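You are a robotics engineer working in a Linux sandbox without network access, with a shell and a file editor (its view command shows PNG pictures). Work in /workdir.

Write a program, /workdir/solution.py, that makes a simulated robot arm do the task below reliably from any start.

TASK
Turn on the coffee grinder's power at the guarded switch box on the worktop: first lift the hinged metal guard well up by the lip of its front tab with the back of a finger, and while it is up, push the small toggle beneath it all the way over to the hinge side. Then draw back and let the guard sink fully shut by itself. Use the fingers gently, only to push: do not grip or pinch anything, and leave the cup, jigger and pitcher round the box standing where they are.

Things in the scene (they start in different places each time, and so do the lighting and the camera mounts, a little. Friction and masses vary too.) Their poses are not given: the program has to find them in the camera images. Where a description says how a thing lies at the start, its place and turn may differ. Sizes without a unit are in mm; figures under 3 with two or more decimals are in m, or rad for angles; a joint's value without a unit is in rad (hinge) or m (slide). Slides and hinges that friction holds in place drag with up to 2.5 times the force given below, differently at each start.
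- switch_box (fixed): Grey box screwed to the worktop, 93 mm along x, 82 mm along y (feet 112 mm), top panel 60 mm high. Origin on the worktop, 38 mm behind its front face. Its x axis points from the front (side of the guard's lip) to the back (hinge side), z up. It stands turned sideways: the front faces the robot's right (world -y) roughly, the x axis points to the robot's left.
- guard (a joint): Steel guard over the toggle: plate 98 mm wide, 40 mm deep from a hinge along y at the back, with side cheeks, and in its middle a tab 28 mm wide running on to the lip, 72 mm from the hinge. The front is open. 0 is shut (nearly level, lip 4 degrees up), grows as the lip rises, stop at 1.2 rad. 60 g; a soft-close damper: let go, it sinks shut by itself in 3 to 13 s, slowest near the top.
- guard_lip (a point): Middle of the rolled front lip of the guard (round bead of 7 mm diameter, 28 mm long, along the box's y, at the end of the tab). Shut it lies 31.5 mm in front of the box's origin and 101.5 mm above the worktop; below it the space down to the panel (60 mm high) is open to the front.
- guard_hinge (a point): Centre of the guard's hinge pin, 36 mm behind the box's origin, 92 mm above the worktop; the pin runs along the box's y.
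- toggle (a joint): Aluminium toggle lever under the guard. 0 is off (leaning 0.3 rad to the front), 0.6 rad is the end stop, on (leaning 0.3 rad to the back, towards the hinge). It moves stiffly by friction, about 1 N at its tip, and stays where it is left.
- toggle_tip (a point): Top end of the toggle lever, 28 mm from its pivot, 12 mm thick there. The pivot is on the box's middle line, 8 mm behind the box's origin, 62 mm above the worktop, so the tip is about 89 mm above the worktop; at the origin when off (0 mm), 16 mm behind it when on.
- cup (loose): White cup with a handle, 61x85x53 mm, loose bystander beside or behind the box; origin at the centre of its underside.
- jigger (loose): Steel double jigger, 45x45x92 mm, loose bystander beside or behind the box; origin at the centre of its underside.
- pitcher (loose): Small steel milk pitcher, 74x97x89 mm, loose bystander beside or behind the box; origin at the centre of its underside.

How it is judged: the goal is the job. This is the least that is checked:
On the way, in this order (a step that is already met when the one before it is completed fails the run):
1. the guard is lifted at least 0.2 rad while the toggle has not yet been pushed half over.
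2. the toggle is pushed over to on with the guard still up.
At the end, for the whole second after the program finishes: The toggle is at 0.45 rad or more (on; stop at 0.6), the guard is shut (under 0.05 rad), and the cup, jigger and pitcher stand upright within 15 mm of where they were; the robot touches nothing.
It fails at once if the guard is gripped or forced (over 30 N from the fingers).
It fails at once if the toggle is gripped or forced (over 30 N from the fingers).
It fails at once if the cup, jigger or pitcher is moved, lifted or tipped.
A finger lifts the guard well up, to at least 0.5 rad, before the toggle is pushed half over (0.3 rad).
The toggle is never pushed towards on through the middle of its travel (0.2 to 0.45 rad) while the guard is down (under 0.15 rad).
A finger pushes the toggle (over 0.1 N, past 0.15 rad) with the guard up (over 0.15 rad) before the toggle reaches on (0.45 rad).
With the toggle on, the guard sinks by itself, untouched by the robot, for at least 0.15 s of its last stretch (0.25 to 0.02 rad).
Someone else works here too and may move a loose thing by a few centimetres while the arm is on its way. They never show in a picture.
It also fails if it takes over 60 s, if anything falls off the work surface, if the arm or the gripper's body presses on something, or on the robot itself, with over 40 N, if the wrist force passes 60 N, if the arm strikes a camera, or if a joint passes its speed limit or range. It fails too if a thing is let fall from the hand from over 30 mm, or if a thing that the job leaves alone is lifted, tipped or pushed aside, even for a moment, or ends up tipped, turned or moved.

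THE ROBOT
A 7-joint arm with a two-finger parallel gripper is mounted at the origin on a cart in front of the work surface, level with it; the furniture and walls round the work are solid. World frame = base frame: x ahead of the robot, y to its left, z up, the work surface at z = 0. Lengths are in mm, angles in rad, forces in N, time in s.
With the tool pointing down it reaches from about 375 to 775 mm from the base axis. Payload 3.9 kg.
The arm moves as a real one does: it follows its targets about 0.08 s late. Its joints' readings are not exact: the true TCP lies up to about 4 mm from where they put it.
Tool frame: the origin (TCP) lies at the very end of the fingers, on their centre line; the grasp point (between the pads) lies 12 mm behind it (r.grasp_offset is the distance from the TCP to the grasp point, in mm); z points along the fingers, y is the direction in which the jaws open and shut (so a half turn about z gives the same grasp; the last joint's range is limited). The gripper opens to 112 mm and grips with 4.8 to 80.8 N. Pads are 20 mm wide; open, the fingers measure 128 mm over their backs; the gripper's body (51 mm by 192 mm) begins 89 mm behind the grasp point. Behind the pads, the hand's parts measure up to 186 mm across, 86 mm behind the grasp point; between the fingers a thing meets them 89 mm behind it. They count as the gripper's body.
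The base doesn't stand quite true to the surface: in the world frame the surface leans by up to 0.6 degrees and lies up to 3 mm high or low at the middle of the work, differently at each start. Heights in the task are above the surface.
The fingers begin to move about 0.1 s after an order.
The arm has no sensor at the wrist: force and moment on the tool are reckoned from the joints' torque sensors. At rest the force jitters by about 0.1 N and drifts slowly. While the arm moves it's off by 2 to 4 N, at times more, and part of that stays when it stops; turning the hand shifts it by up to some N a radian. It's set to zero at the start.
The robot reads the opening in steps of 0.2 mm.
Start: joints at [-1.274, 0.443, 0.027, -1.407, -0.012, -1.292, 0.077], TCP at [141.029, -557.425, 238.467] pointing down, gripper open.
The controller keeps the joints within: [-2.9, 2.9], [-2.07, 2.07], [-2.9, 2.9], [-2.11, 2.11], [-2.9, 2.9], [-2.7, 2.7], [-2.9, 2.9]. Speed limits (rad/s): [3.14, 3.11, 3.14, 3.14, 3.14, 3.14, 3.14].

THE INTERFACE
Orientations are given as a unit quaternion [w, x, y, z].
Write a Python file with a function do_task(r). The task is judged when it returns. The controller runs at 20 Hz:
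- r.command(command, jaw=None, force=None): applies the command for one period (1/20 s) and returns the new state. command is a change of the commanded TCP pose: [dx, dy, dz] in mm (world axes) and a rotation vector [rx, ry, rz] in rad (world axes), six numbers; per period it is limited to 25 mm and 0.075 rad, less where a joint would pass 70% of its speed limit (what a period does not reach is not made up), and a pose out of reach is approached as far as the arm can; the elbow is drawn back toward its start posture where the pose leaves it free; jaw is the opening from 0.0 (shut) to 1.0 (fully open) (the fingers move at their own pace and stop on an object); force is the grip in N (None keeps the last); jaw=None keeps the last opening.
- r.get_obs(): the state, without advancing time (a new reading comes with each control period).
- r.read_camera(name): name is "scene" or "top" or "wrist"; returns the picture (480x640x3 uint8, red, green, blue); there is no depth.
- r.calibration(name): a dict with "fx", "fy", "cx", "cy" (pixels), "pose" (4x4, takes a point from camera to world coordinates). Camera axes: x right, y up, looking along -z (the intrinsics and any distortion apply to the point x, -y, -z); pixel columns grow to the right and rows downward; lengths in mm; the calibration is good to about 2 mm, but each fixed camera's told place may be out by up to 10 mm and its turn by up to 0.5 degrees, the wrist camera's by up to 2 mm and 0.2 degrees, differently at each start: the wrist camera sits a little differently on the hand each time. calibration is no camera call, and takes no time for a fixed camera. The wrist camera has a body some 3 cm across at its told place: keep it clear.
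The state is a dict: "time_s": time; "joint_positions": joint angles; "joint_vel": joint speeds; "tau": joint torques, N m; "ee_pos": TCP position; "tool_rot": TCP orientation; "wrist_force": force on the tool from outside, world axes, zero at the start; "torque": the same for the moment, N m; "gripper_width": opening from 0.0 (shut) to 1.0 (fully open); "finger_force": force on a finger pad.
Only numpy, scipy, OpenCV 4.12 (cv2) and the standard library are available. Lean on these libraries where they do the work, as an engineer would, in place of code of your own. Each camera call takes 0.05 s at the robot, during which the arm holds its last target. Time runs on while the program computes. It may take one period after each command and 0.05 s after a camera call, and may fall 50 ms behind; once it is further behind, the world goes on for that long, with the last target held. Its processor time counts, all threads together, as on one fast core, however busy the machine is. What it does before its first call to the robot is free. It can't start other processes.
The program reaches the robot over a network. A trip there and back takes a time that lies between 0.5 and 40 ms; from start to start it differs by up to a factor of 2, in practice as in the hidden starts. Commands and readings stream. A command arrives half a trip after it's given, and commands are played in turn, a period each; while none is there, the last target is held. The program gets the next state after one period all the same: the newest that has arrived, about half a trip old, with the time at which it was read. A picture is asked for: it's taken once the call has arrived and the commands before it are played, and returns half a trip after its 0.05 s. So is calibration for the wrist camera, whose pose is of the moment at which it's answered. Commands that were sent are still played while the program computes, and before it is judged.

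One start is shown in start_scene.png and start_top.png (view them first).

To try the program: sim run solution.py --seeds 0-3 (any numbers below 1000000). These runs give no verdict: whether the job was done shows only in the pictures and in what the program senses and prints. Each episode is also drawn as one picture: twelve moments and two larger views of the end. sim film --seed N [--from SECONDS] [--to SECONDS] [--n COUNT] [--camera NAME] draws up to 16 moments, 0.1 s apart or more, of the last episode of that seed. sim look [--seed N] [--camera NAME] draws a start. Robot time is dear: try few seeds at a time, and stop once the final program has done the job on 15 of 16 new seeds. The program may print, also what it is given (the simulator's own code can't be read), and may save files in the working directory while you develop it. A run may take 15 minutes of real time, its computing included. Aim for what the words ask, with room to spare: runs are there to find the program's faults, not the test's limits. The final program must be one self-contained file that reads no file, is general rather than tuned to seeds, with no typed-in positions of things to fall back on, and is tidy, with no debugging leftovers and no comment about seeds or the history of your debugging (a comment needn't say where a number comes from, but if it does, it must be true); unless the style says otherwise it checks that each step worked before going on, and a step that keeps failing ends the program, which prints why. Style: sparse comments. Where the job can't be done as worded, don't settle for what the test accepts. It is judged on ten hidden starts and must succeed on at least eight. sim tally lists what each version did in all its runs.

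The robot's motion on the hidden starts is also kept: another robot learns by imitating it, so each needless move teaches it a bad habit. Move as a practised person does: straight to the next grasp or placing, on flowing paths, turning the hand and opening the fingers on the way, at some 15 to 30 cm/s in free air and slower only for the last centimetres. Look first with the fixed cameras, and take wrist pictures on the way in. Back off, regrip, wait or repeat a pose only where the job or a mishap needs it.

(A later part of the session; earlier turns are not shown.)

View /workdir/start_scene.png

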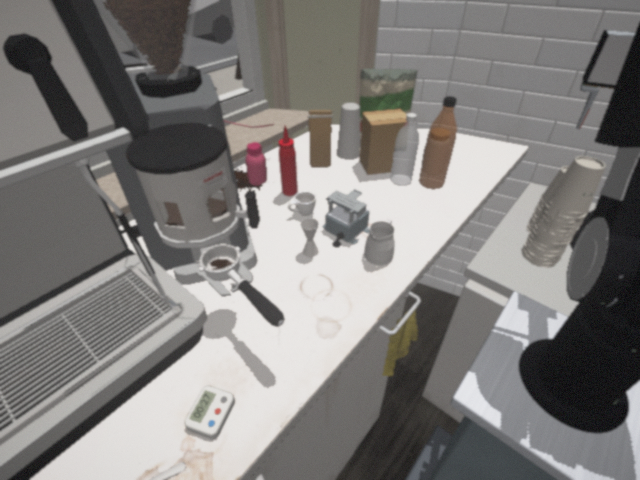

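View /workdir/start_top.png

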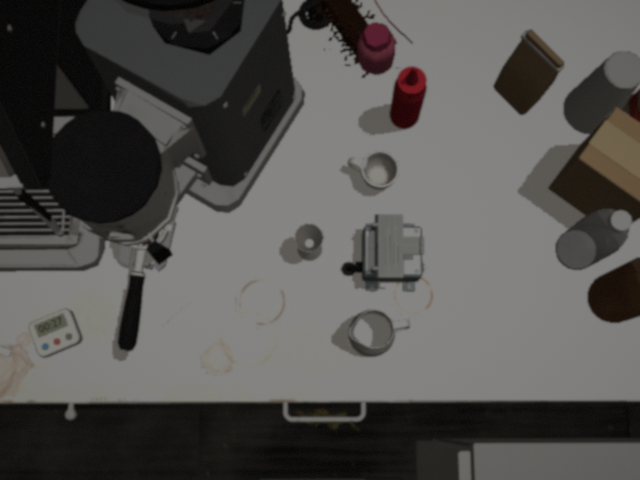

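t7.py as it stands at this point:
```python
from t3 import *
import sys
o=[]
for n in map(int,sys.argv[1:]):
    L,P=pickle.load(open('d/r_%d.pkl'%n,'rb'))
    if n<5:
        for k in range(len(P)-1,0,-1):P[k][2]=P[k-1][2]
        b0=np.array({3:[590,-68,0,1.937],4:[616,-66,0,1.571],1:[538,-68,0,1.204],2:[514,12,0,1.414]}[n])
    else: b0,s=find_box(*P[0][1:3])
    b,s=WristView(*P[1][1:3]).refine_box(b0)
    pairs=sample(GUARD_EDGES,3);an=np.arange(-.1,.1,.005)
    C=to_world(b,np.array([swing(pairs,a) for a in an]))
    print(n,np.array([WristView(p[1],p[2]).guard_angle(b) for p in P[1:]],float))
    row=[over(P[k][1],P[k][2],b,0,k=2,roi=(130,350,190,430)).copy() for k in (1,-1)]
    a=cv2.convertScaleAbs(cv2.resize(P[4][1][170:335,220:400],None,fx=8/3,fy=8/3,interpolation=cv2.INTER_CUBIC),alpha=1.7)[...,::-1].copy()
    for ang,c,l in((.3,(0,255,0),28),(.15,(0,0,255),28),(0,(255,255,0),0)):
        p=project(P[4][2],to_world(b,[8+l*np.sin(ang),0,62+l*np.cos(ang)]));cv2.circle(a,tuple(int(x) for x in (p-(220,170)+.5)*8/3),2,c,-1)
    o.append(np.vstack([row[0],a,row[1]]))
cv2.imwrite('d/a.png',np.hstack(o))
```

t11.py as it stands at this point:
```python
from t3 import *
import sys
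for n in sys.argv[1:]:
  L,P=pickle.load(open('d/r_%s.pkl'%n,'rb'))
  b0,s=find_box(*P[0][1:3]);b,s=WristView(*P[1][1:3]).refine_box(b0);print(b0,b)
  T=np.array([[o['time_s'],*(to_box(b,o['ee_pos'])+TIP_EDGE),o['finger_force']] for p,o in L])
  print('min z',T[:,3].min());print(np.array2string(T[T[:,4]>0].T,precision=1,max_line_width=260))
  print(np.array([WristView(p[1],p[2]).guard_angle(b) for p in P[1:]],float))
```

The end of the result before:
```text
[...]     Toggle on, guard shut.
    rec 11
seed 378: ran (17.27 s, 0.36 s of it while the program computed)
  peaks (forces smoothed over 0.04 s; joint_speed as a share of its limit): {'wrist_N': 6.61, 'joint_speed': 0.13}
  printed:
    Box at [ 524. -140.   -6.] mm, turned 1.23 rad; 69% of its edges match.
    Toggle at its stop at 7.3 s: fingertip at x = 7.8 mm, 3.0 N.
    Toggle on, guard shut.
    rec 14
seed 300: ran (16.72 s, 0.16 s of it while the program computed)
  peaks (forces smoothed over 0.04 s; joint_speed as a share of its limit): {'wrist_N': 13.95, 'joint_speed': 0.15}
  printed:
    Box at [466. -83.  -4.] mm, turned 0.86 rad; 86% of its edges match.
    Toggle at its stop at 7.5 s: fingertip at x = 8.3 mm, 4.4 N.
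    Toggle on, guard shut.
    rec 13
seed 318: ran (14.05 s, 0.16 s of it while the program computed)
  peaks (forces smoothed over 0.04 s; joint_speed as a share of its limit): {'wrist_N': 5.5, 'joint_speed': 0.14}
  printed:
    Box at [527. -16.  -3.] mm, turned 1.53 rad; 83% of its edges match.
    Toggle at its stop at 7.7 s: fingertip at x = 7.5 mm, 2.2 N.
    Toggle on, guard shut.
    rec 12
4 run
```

```bash
cd /workdir; python3 t7.py 11 14 13 12; python3 t11.py 13; md5sum solution.py; sim run solution.py --seeds 500-515 | grep -v drawn | sed 's/peaks (.*limit)//'
```

View /workdir/d/a.png

```text
11 [0.01 0.62 0.62 0.58 0.52 0.46 0.4  0.34 0.28 0.22 0.17 0.12 0.07 0.01 0.01 0.01]
14 [0.04  nan  nan  nan 0.74 0.7  0.66 0.64 0.62 0.58 0.56 0.54 0.5  0.48 0.44 0.4  0.36 0.34 0.3  0.26 0.22 0.2  0.16 0.13 0.09 0.06 0.04 0.04 0.05 0.05 0.05]
13 [0.02  nan 0.72 0.7  0.66 0.64 0.62 0.58 0.64 0.52 0.5  0.46 0.44 0.4  0.36 0.34 0.3  0.26 0.22 0.19 0.16 0.12 0.09 0.05 0.02 0.02 0.02]
12 [0.01 0.64 0.58 0.54 0.5  0.46 0.4  0.36 0.3  0.26 0.2  0.15 0.09 0.04 0.   0.   0.  ]
[464.   -90.     0.     0.84] [465.5  -82.91  -4.21   0.86]
min z 75.50112901977975
[[  4.3   4.3   4.4   4.4   4.5   4.5   4.6   4.6   4.7   4.7   4.8   4.8   4.9   4.9   5.    5.    5.1   5.1   5.2   5.2   5.3   5.3   5.4   5.4   6.3   6.4   6.4   6.5   6.5   6.6   6.6   6.7   6.7   6.8   6.8   6.9   6.9   7.    7.    7.1   7.1   7.2
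    7.2   7.3   7.3   7.4   7.4   7.5   7.5   7.6   7.6   7.7   7.7   7.8]
 [-25.6 -25.5 -25.2 -24.7 -24.2 -23.5 -22.7 -21.7 -20.5 -19.2 -17.7 -15.9 -13.7 -11.3  -8.6  -5.5  -2.4   0.8   4.    7.    9.3  10.9  11.6  11.8  -3.1  -1.9  -0.6   0.5   1.2   1.8   2.2   2.5   2.9   3.2   3.6   3.9   4.3   4.6   5.    5.4   5.7   6.1
    6.4   6.8   7.1   7.5   7.8   8.1   8.3   8.4   8.4   8.4   8.4   7.8]
 [  0.7   0.4   0.4   0.4   0.4   0.3   0.2  -0.   -0.2  -0.3  -0.4  -0.5  -0.5  -0.5  -0.6  -0.7  -0.8  -0.8  -0.8  -0.8  -0.7  -0.5  -0.3  -0.1  -1.7  -1.7  -1.6  -1.6  -1.5  -1.4  -1.4  -1.4  -1.3  -1.3  -1.2  -1.2  -1.2  -1.1  -1.1  -1.1  -1.   -1.
   -1.   -0.9  -0.8  -0.6  -0.5  -0.5  -0.6  -0.6  -0.6  -0.6  -0.5   0.5]
 [ 87.3  89.6  92.   94.4  96.9  99.6 102.4 105.4 108.6 111.8 115.1 118.5 121.8 124.8 127.7 130.5 133.1 135.4 137.5 139.1 140.3 140.9 141.  141.   83.4  83.2  83.1  83.2  83.1  83.1  83.1  83.1  83.1  83.1  83.1  83.1  83.1  83.1  83.1  83.1  83.1  83.1
   83.1  83.1  82.9  82.8  82.7  82.6  82.5  82.5  82.5  82.5  82.6  82.8]
 [  0.3   0.4   0.6   0.7   0.7   0.7   0.6   0.6   0.6   0.5   0.6   0.6   0.9   1.1   1.1   1.    0.9   0.8   0.7   0.6   0.4   0.2   0.1   0.    2.    2.2   2.2   2.3   2.3   2.3   2.3   2.4   2.4   2.4   2.4   2.4   2.4   2.4   2.4   2.4   2.4   2.4
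    2.4   2.4   2.4   2.4   2.4   3.1   4.4   5.6   5.8   5.9   5.3   0.7]]
[0.02  nan 0.72 0.7  0.66 0.64 0.62 0.58 0.64 0.52 0.5  0.46 0.44 0.4  0.36 0.34 0.3  0.26 0.22 0.19 0.16 0.12 0.09 0.05 0.02 0.02 0.02]
1862b8131da62719c078ad08cb35bfe1  solution.py
seed 500: ran (16.48 s, 0.09 s of it while the program computed)
  : {'wrist_N': 6.52, 'joint_speed': 0.14}
  printed:
    Box at [507.  67.  -4.] mm, turned 1.41 rad; 76% of its edges match.
    Toggle at its stop at 7.9 s: fingertip at x = 7.6 mm, 2.8 N.
    Toggle on, guard shut.
seed 501: ran (14.13 s, 0.1 s of it while the program computed)
  : {'wrist_N': 5.46, 'joint_speed': 0.14}
  printed:
    Box at [515.   6.  -2.] mm, turned 1.67 rad; 78% of its edges match.
    Toggle at its stop at 8.0 s: fingertip at x = 9.1 mm, 2.1 N.
    Toggle on, guard shut.
seed 502: ran (14.69 s, 0.1 s of it while the program computed)
  : {'wrist_N': 10.02, 'joint_speed': 0.12}
  printed:
    Box at [572. -50.  -5.] mm, turned 1.02 rad; 75% of its edges match.
    Toggle at its stop at 7.4 s: fingertip at x = 7.4 mm, 4.1 N.
    Toggle on, guard shut.
seed 503: ran (14.39 s, 0.07 s of it while the program computed)
  : {'wrist_N': 7.06, 'joint_speed': 0.21}
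  printed:
    Box at [656. -87.  -1.] mm, turned 1.84 rad; 81% of its edges match.
    Toggle at its stop at 7.9 s: fingertip at x = 8.6 mm, 2.8 N.
    Toggle on, guard shut.
seed 504: ran (13.83 s, 0.1 s of it while the program computed)
  : {'wrist_N': 5.48, 'joint_speed': 0.14}
  printed:
    Box at [560. -33.   1.] mm, turned 1.46 rad; 79% of its edges match.
    Toggle at its stop at 7.7 s: fingertip at x = 7.0 mm, 2.2 N.
    Toggle on, guard shut.
seed 505: ran (14.84 s, 0.09 s of it while the program computed)
  : {'wrist_N': 5.18, 'joint_speed': 0.16}
  printed:
    Box at [608. -43.  -2.] mm, turned 1.69 rad; 75% of its edges match.
    Toggle at its stop at 7.9 s: fingertip at x = 7.8 mm, 2.1 N.
    Toggle on, guard shut.
seed 506: ran (13.89 s, 0.1 s of it while the program computed)
  : {'wrist_N': 10.22, 'joint_speed': 0.14}
  printed:
    Box at [604. -64.   1.] mm, turned 1.32 rad; 87% of its edges match.
    Toggle at its stop at 7.8 s: fingertip at x = 7.3 mm, 3.9 N.
    Toggle on, guard shut.
seed 507: ran (15.45 s, 0.09 s of it while the program computed)
  : {'wrist_N': 6.04, 'joint_speed': 0.13}
  printed:
    Box at [ 493. -134.   -2.] mm, turned 1.34 rad; 60% of its edges match.
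    Toggle at its stop at 7.3 s: fingertip at x = 8.5 mm, 2.4 N.
    Toggle on, guard shut.
seed 508: ran (15.23 s, 0.09 s of it while the program computed)
  : {'wrist_N': 11.75, 'joint_speed': 0.13}
  printed:
    Box at [ 618. -128.   -5.] mm, turned 1.08 rad; 86% of its edges match.
    Toggle at its stop at 7.6 s: fingertip at x = 8.6 mm, 3.8 N.
    Toggle on, guard shut.
seed 509: ran (14.17 s, 0.11 s of it while the program computed)
  : {'wrist_N': 8.23, 'joint_speed': 0.15}
  printed:
    Box at [511.  -8.  -1.] mm, turned 1.78 rad; 82% of its edges match.
    Toggle at its stop at 7.4 s: fingertip at x = 4.5 mm, 3.3 N.
    Toggle on, guard shut.
seed 510: ran (16.92 s, 0.1 s of it while the program computed)
  : {'wrist_N': 6.84, 'joint_speed': 0.14}
  printed:
    Box at [555.  -6.  -5.] mm, turned 1.63 rad; 73% of its edges match.
    Toggle at its stop at 8.2 s: fingertip at x = 9.8 mm, 2.8 N.
    Toggle on, guard shut.
seed 511: ran (15.16 s, 0.1 s of it while the program computed)
  : {'wrist_N': 5.69, 'joint_speed': 0.25}
  printed:
    Box at [645. -95.  -4.] mm, turned 1.91 rad; 88% of its edges match.
    Toggle at its stop at 7.9 s: fingertip at x = 7.1 mm, 2.4 N.
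    Toggle on, guard shut.
seed 512: ran (15.32 s, 0.09 s of it while the program computed)
  : {'wrist_N': 5.15, 'joint_speed': 0.15}
  printed:
    Box at [594.  19.  -1.] mm, turned 1.61 rad; 84% of its edges match.
    Toggle at its stop at 8.0 s: fingertip at x = 7.8 mm, 2.2 N.
    Toggle on, guard shut.
seed 513: ran (15.98 s, 0.1 s of it while the program computed)
  : {'wrist_N': 6.61, 'joint_speed': 0.15}
  printed:
    Box at [506. -49.  -2.] mm, turned 1.68 rad; 78% of its edges match.
    Toggle at its stop at 7.7 s: fingertip at x = 8.1 mm, 2.7 N.
    Toggle on, guard shut.
seed 514: ran (13.61 s, 0.09 s of it while the program computed)
  : {'wrist_N': 9.36, 'joint_speed': 0.15}
  printed:
    Box at [471.  20.  -2.] mm, turned 1.07 rad; 71% of its edges match.
    Toggle at its stop at 7.5 s: fingertip at x = 7.4 mm, 3.0 N.
    Toggle on, guard shut.
seed 515: ran (16.07 s, 0.1 s of it while the program computed)
  : {'wrist_N': 6.85, 'joint_speed': 0.15}
  printed:
    Box at [556. -31.  -4.] mm, turned 1.54 rad; 82% of its edges match.
    Toggle at its stop at 7.9 s: fingertip at x = 8.6 mm, 2.8 N.
    Toggle on, guard shut.
16 run
```

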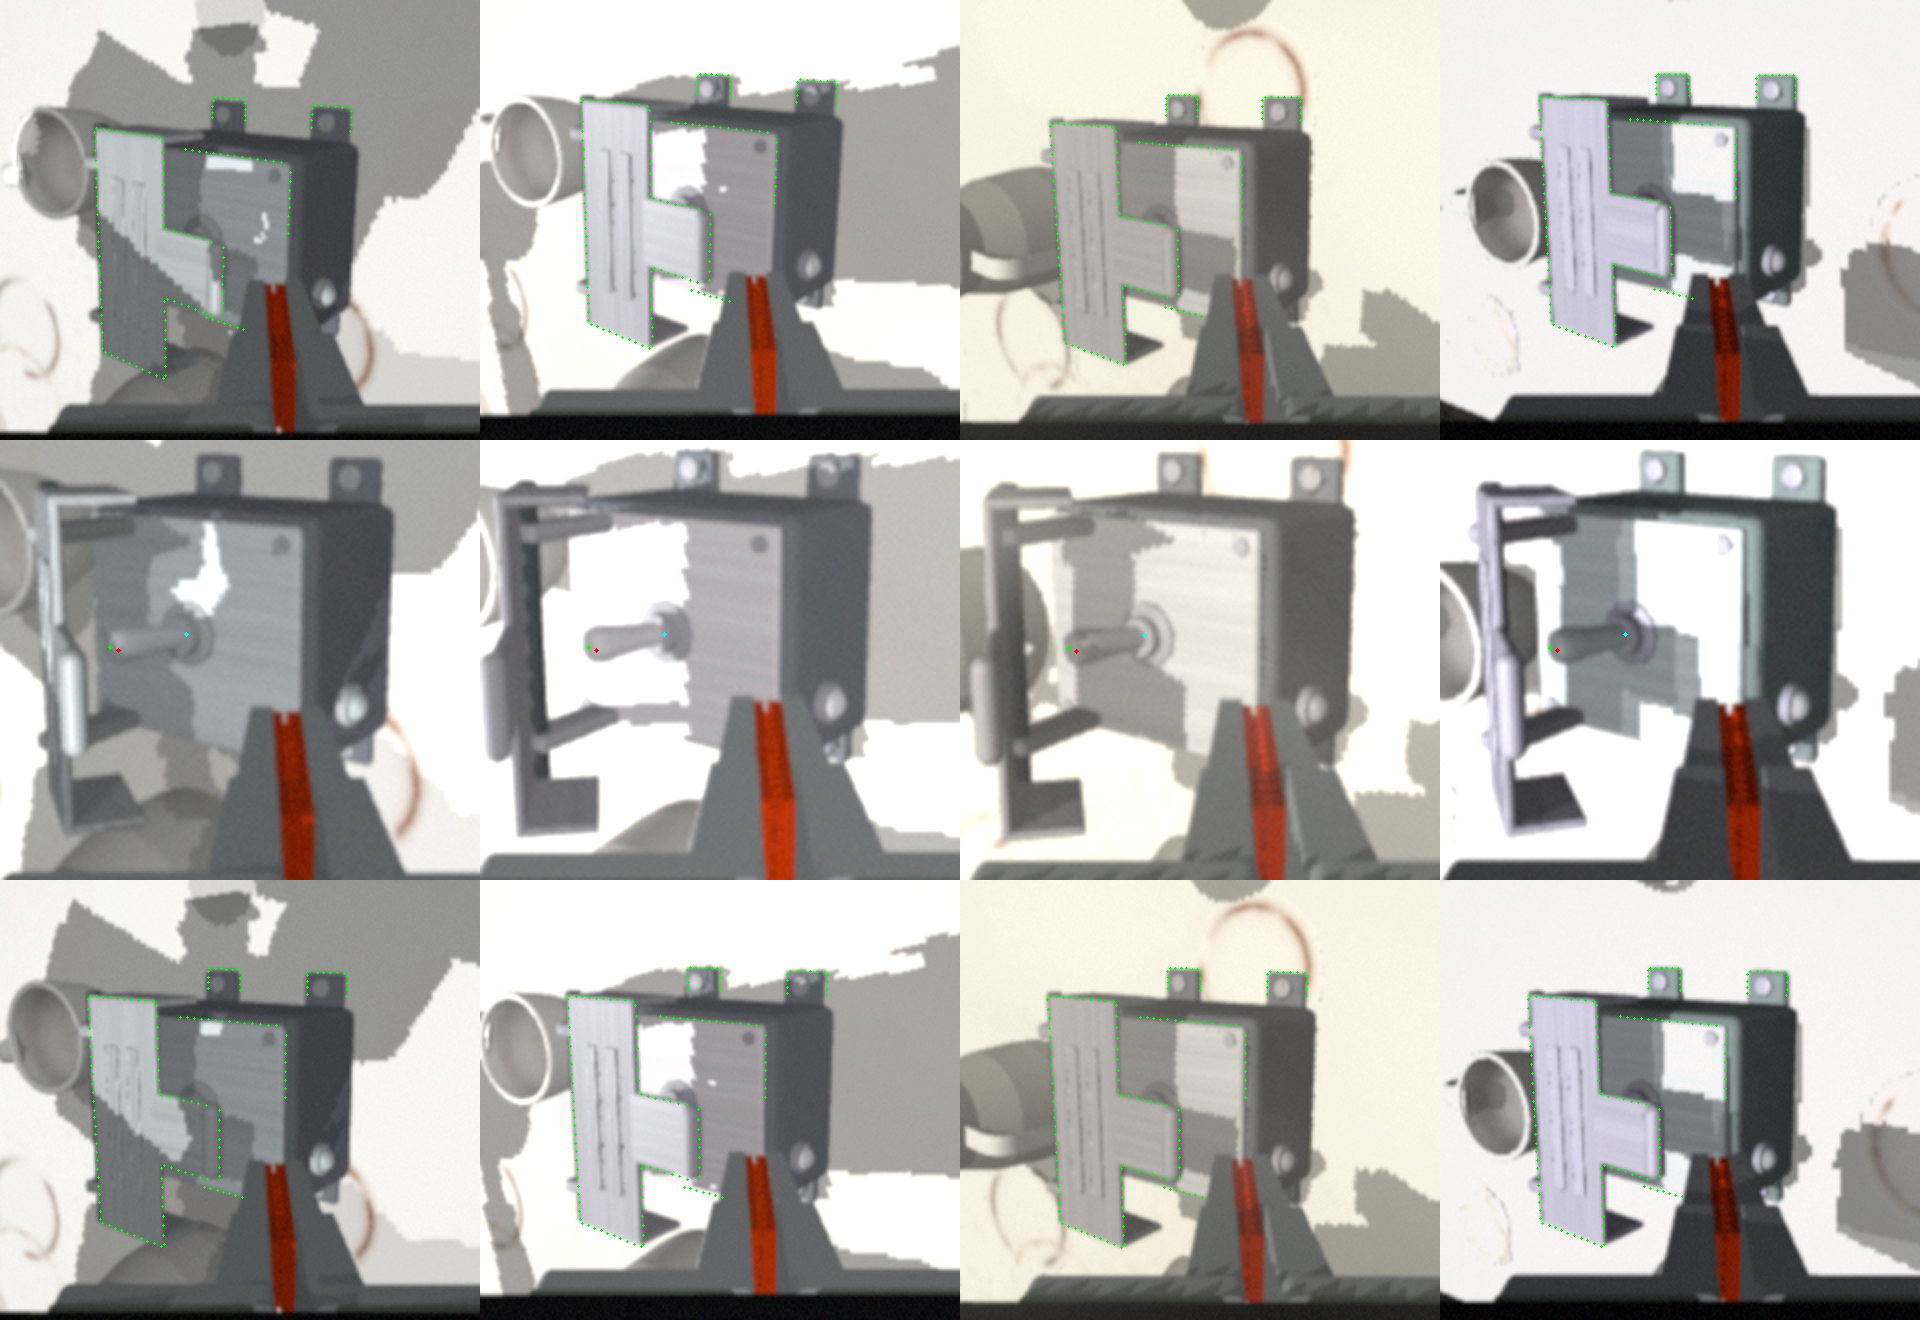

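```bash
cd /workdir; mkdir -p v; for s in $(seq 500 515); do f=$(sim film --seed $s --from 9.2 --to 9.3 --n 1 --camera wrist | awk '{print $2}'); cp $f v/$s.png; done; python3 - <<'E'
import cv2,numpy as np,glob
T=[];E=[]
for s in range(500,516):
    a=cv2.imread('v/%d.png'%s)
    if s==500:print(a.shape)
    h=a.shape[0];k=h/480
    c=cv2.resize(a[int(165*k):int(340*k),int(205*k):int(400*k)],(480,430),interpolation=cv2.INTER_CUBIC);cv2.putText(c,str(s),(5,25),0,.8,(0,0,255),2);T.append(c)
    f=cv2.imread(glob.glob('pics/film_*_%d.png'%s)[0]);e=np.hstack([f[790:1010,170:400],f[760:1020,790:1050][::1][20:240]]).copy();cv2.putText(e,str(s),(5,20),0,.6,(0,0,255),2);E.append(e)
for n,X in(('a',T),('b',E)):cv2.imwrite('d/%s.png'%n,np.vstack([np.hstack(X[k:k+4]) for k in range(0,16,4)]))
E
sim tally | tail -30
```

View /workdir/d/a.png

View /workdir/d/b.png

```text
(450, 1200, 3)
version 1, probe.py: 1 runs, on seeds 0; peak wrist force 0 N, highest fall 0 mm, largest shift of a thing to be left alone 0 mm
version 2, probe.py: 1 runs, on seeds 0; peak wrist force 1 N, highest fall 0 mm, largest shift of a thing to be left alone 0 mm
version 3, dev.py: 1 runs, on seeds 0; peak wrist force 12 N, highest fall 0 mm, largest shift of a thing to be left alone 0 mm
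version 4, dev.py: 4 runs, on seeds 1-4; peak wrist force 11 N, highest fall 0 mm, largest shift of a thing to be left alone 0 mm
version 5, dev.py: 1 runs, on seeds 5; peak wrist force 2 N, highest fall 0 mm, largest shift of a thing to be left alone 0 mm
version 6, dev.py: 1 runs, on seeds 5; peak wrist force 12 N, highest fall 0 mm, largest shift of a thing to be left alone 0 mm
version 7, solution.py: 8 runs, on seeds 100-107; peak wrist force 21 N, highest fall 0 mm, largest shift of a thing to be left alone 0 mm
version 8, dev.py: 1 runs, on seeds 102; peak wrist force 21 N, highest fall 0 mm, largest shift of a thing to be left alone 0 mm
version 9, dev.py: 3 runs, on seeds 101-102,104; peak wrist force 13 N, highest fall 0 mm, largest shift of a thing to be left alone 0 mm
version 10, solution.py: 8 runs, on seeds 200-207; peak wrist force 11 N, highest fall 0 mm, largest shift of a thing to be left alone 0 mm
version 11, dev.py: 4 runs, on seeds 300,318,353,378; peak wrist force 14 N, highest fall 0 mm, largest shift of a thing to be left alone 0 mm
version 12, solution.py as it stands: 16 runs, on seeds 500-515; peak wrist force 12 N, highest fall 0 mm, largest shift of a thing to be left alone 0 mm
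```

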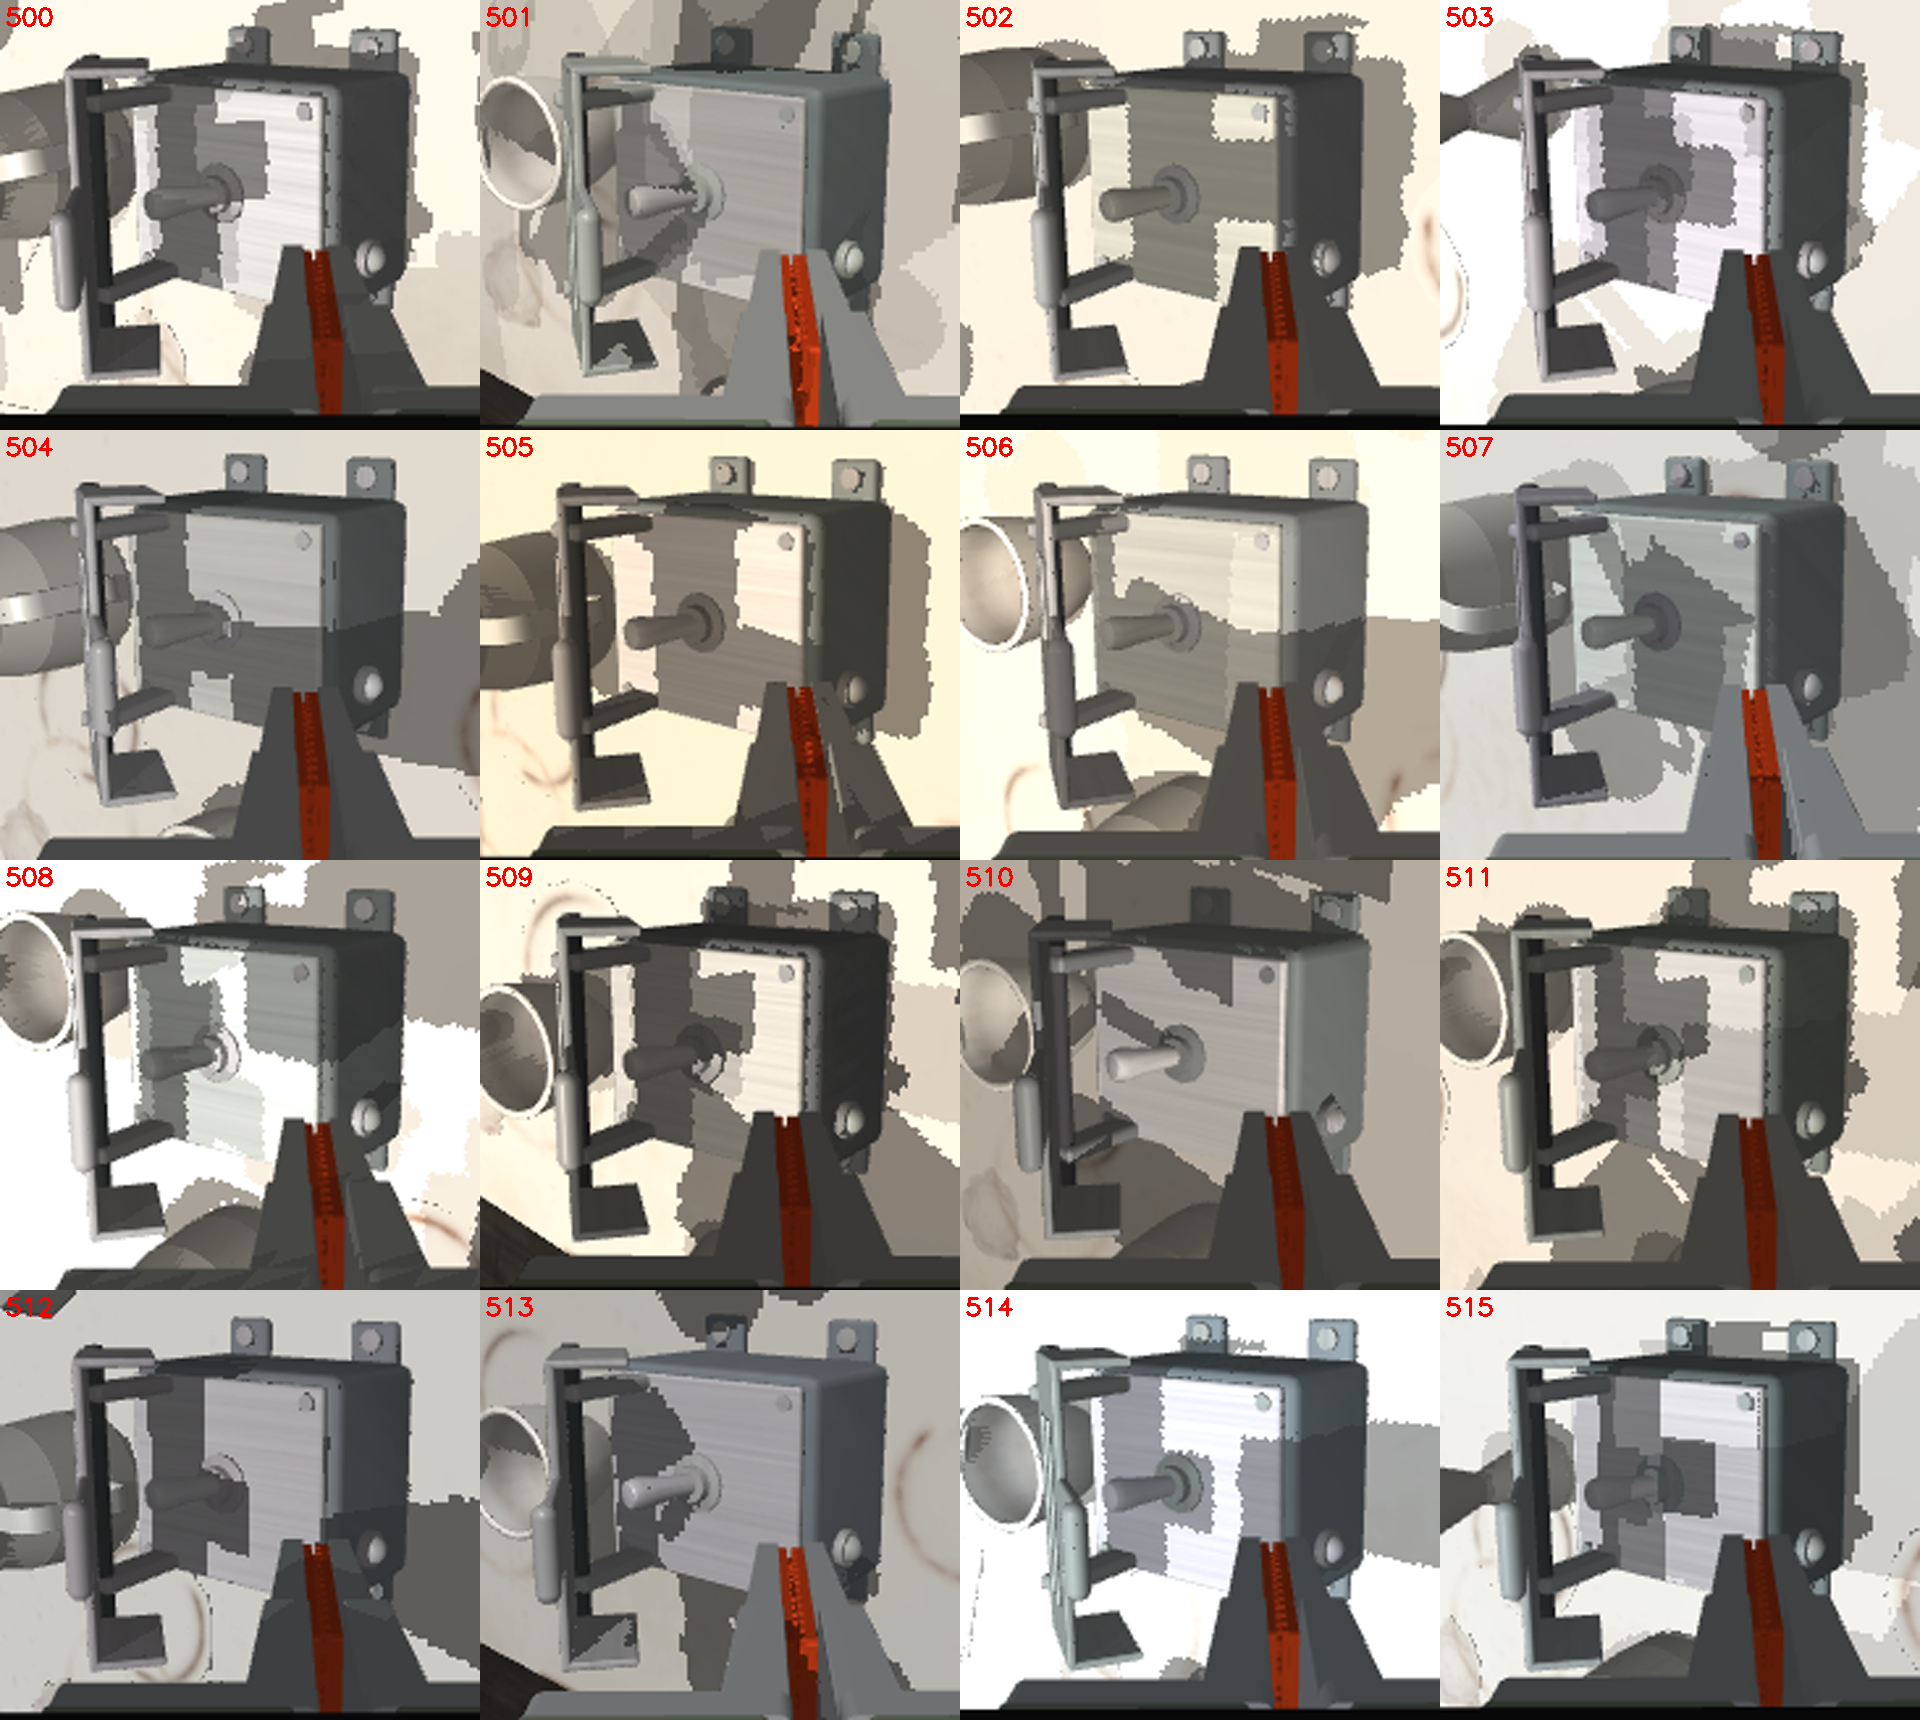

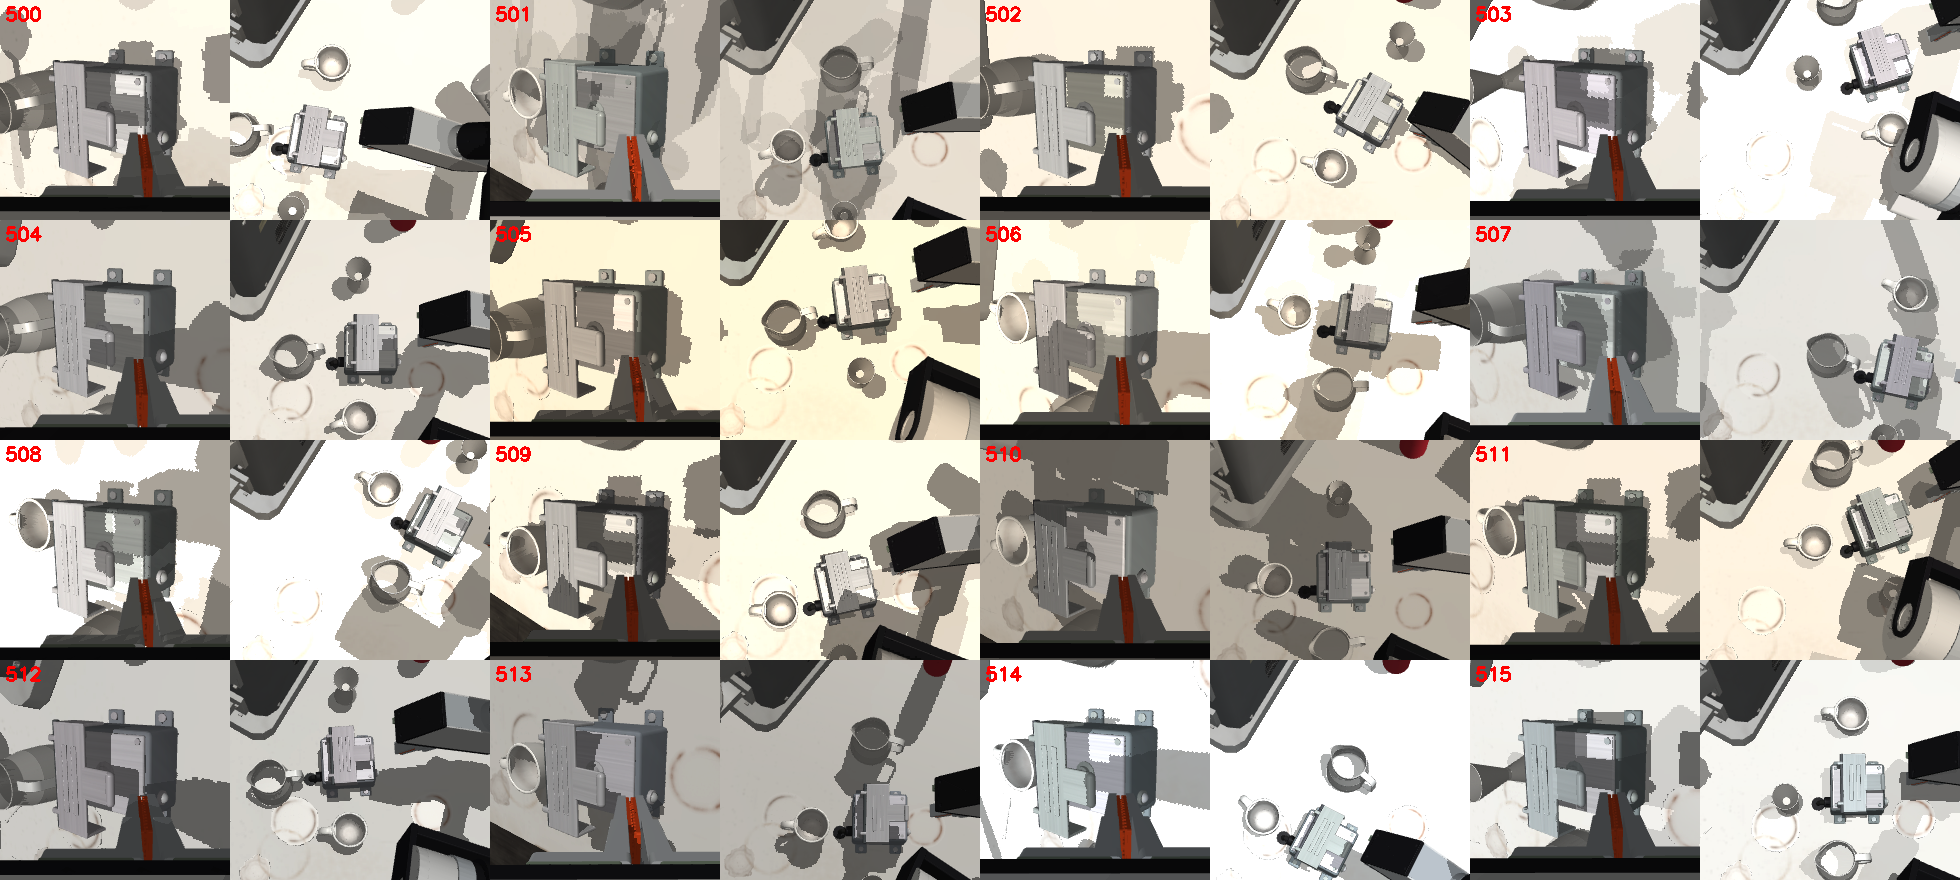

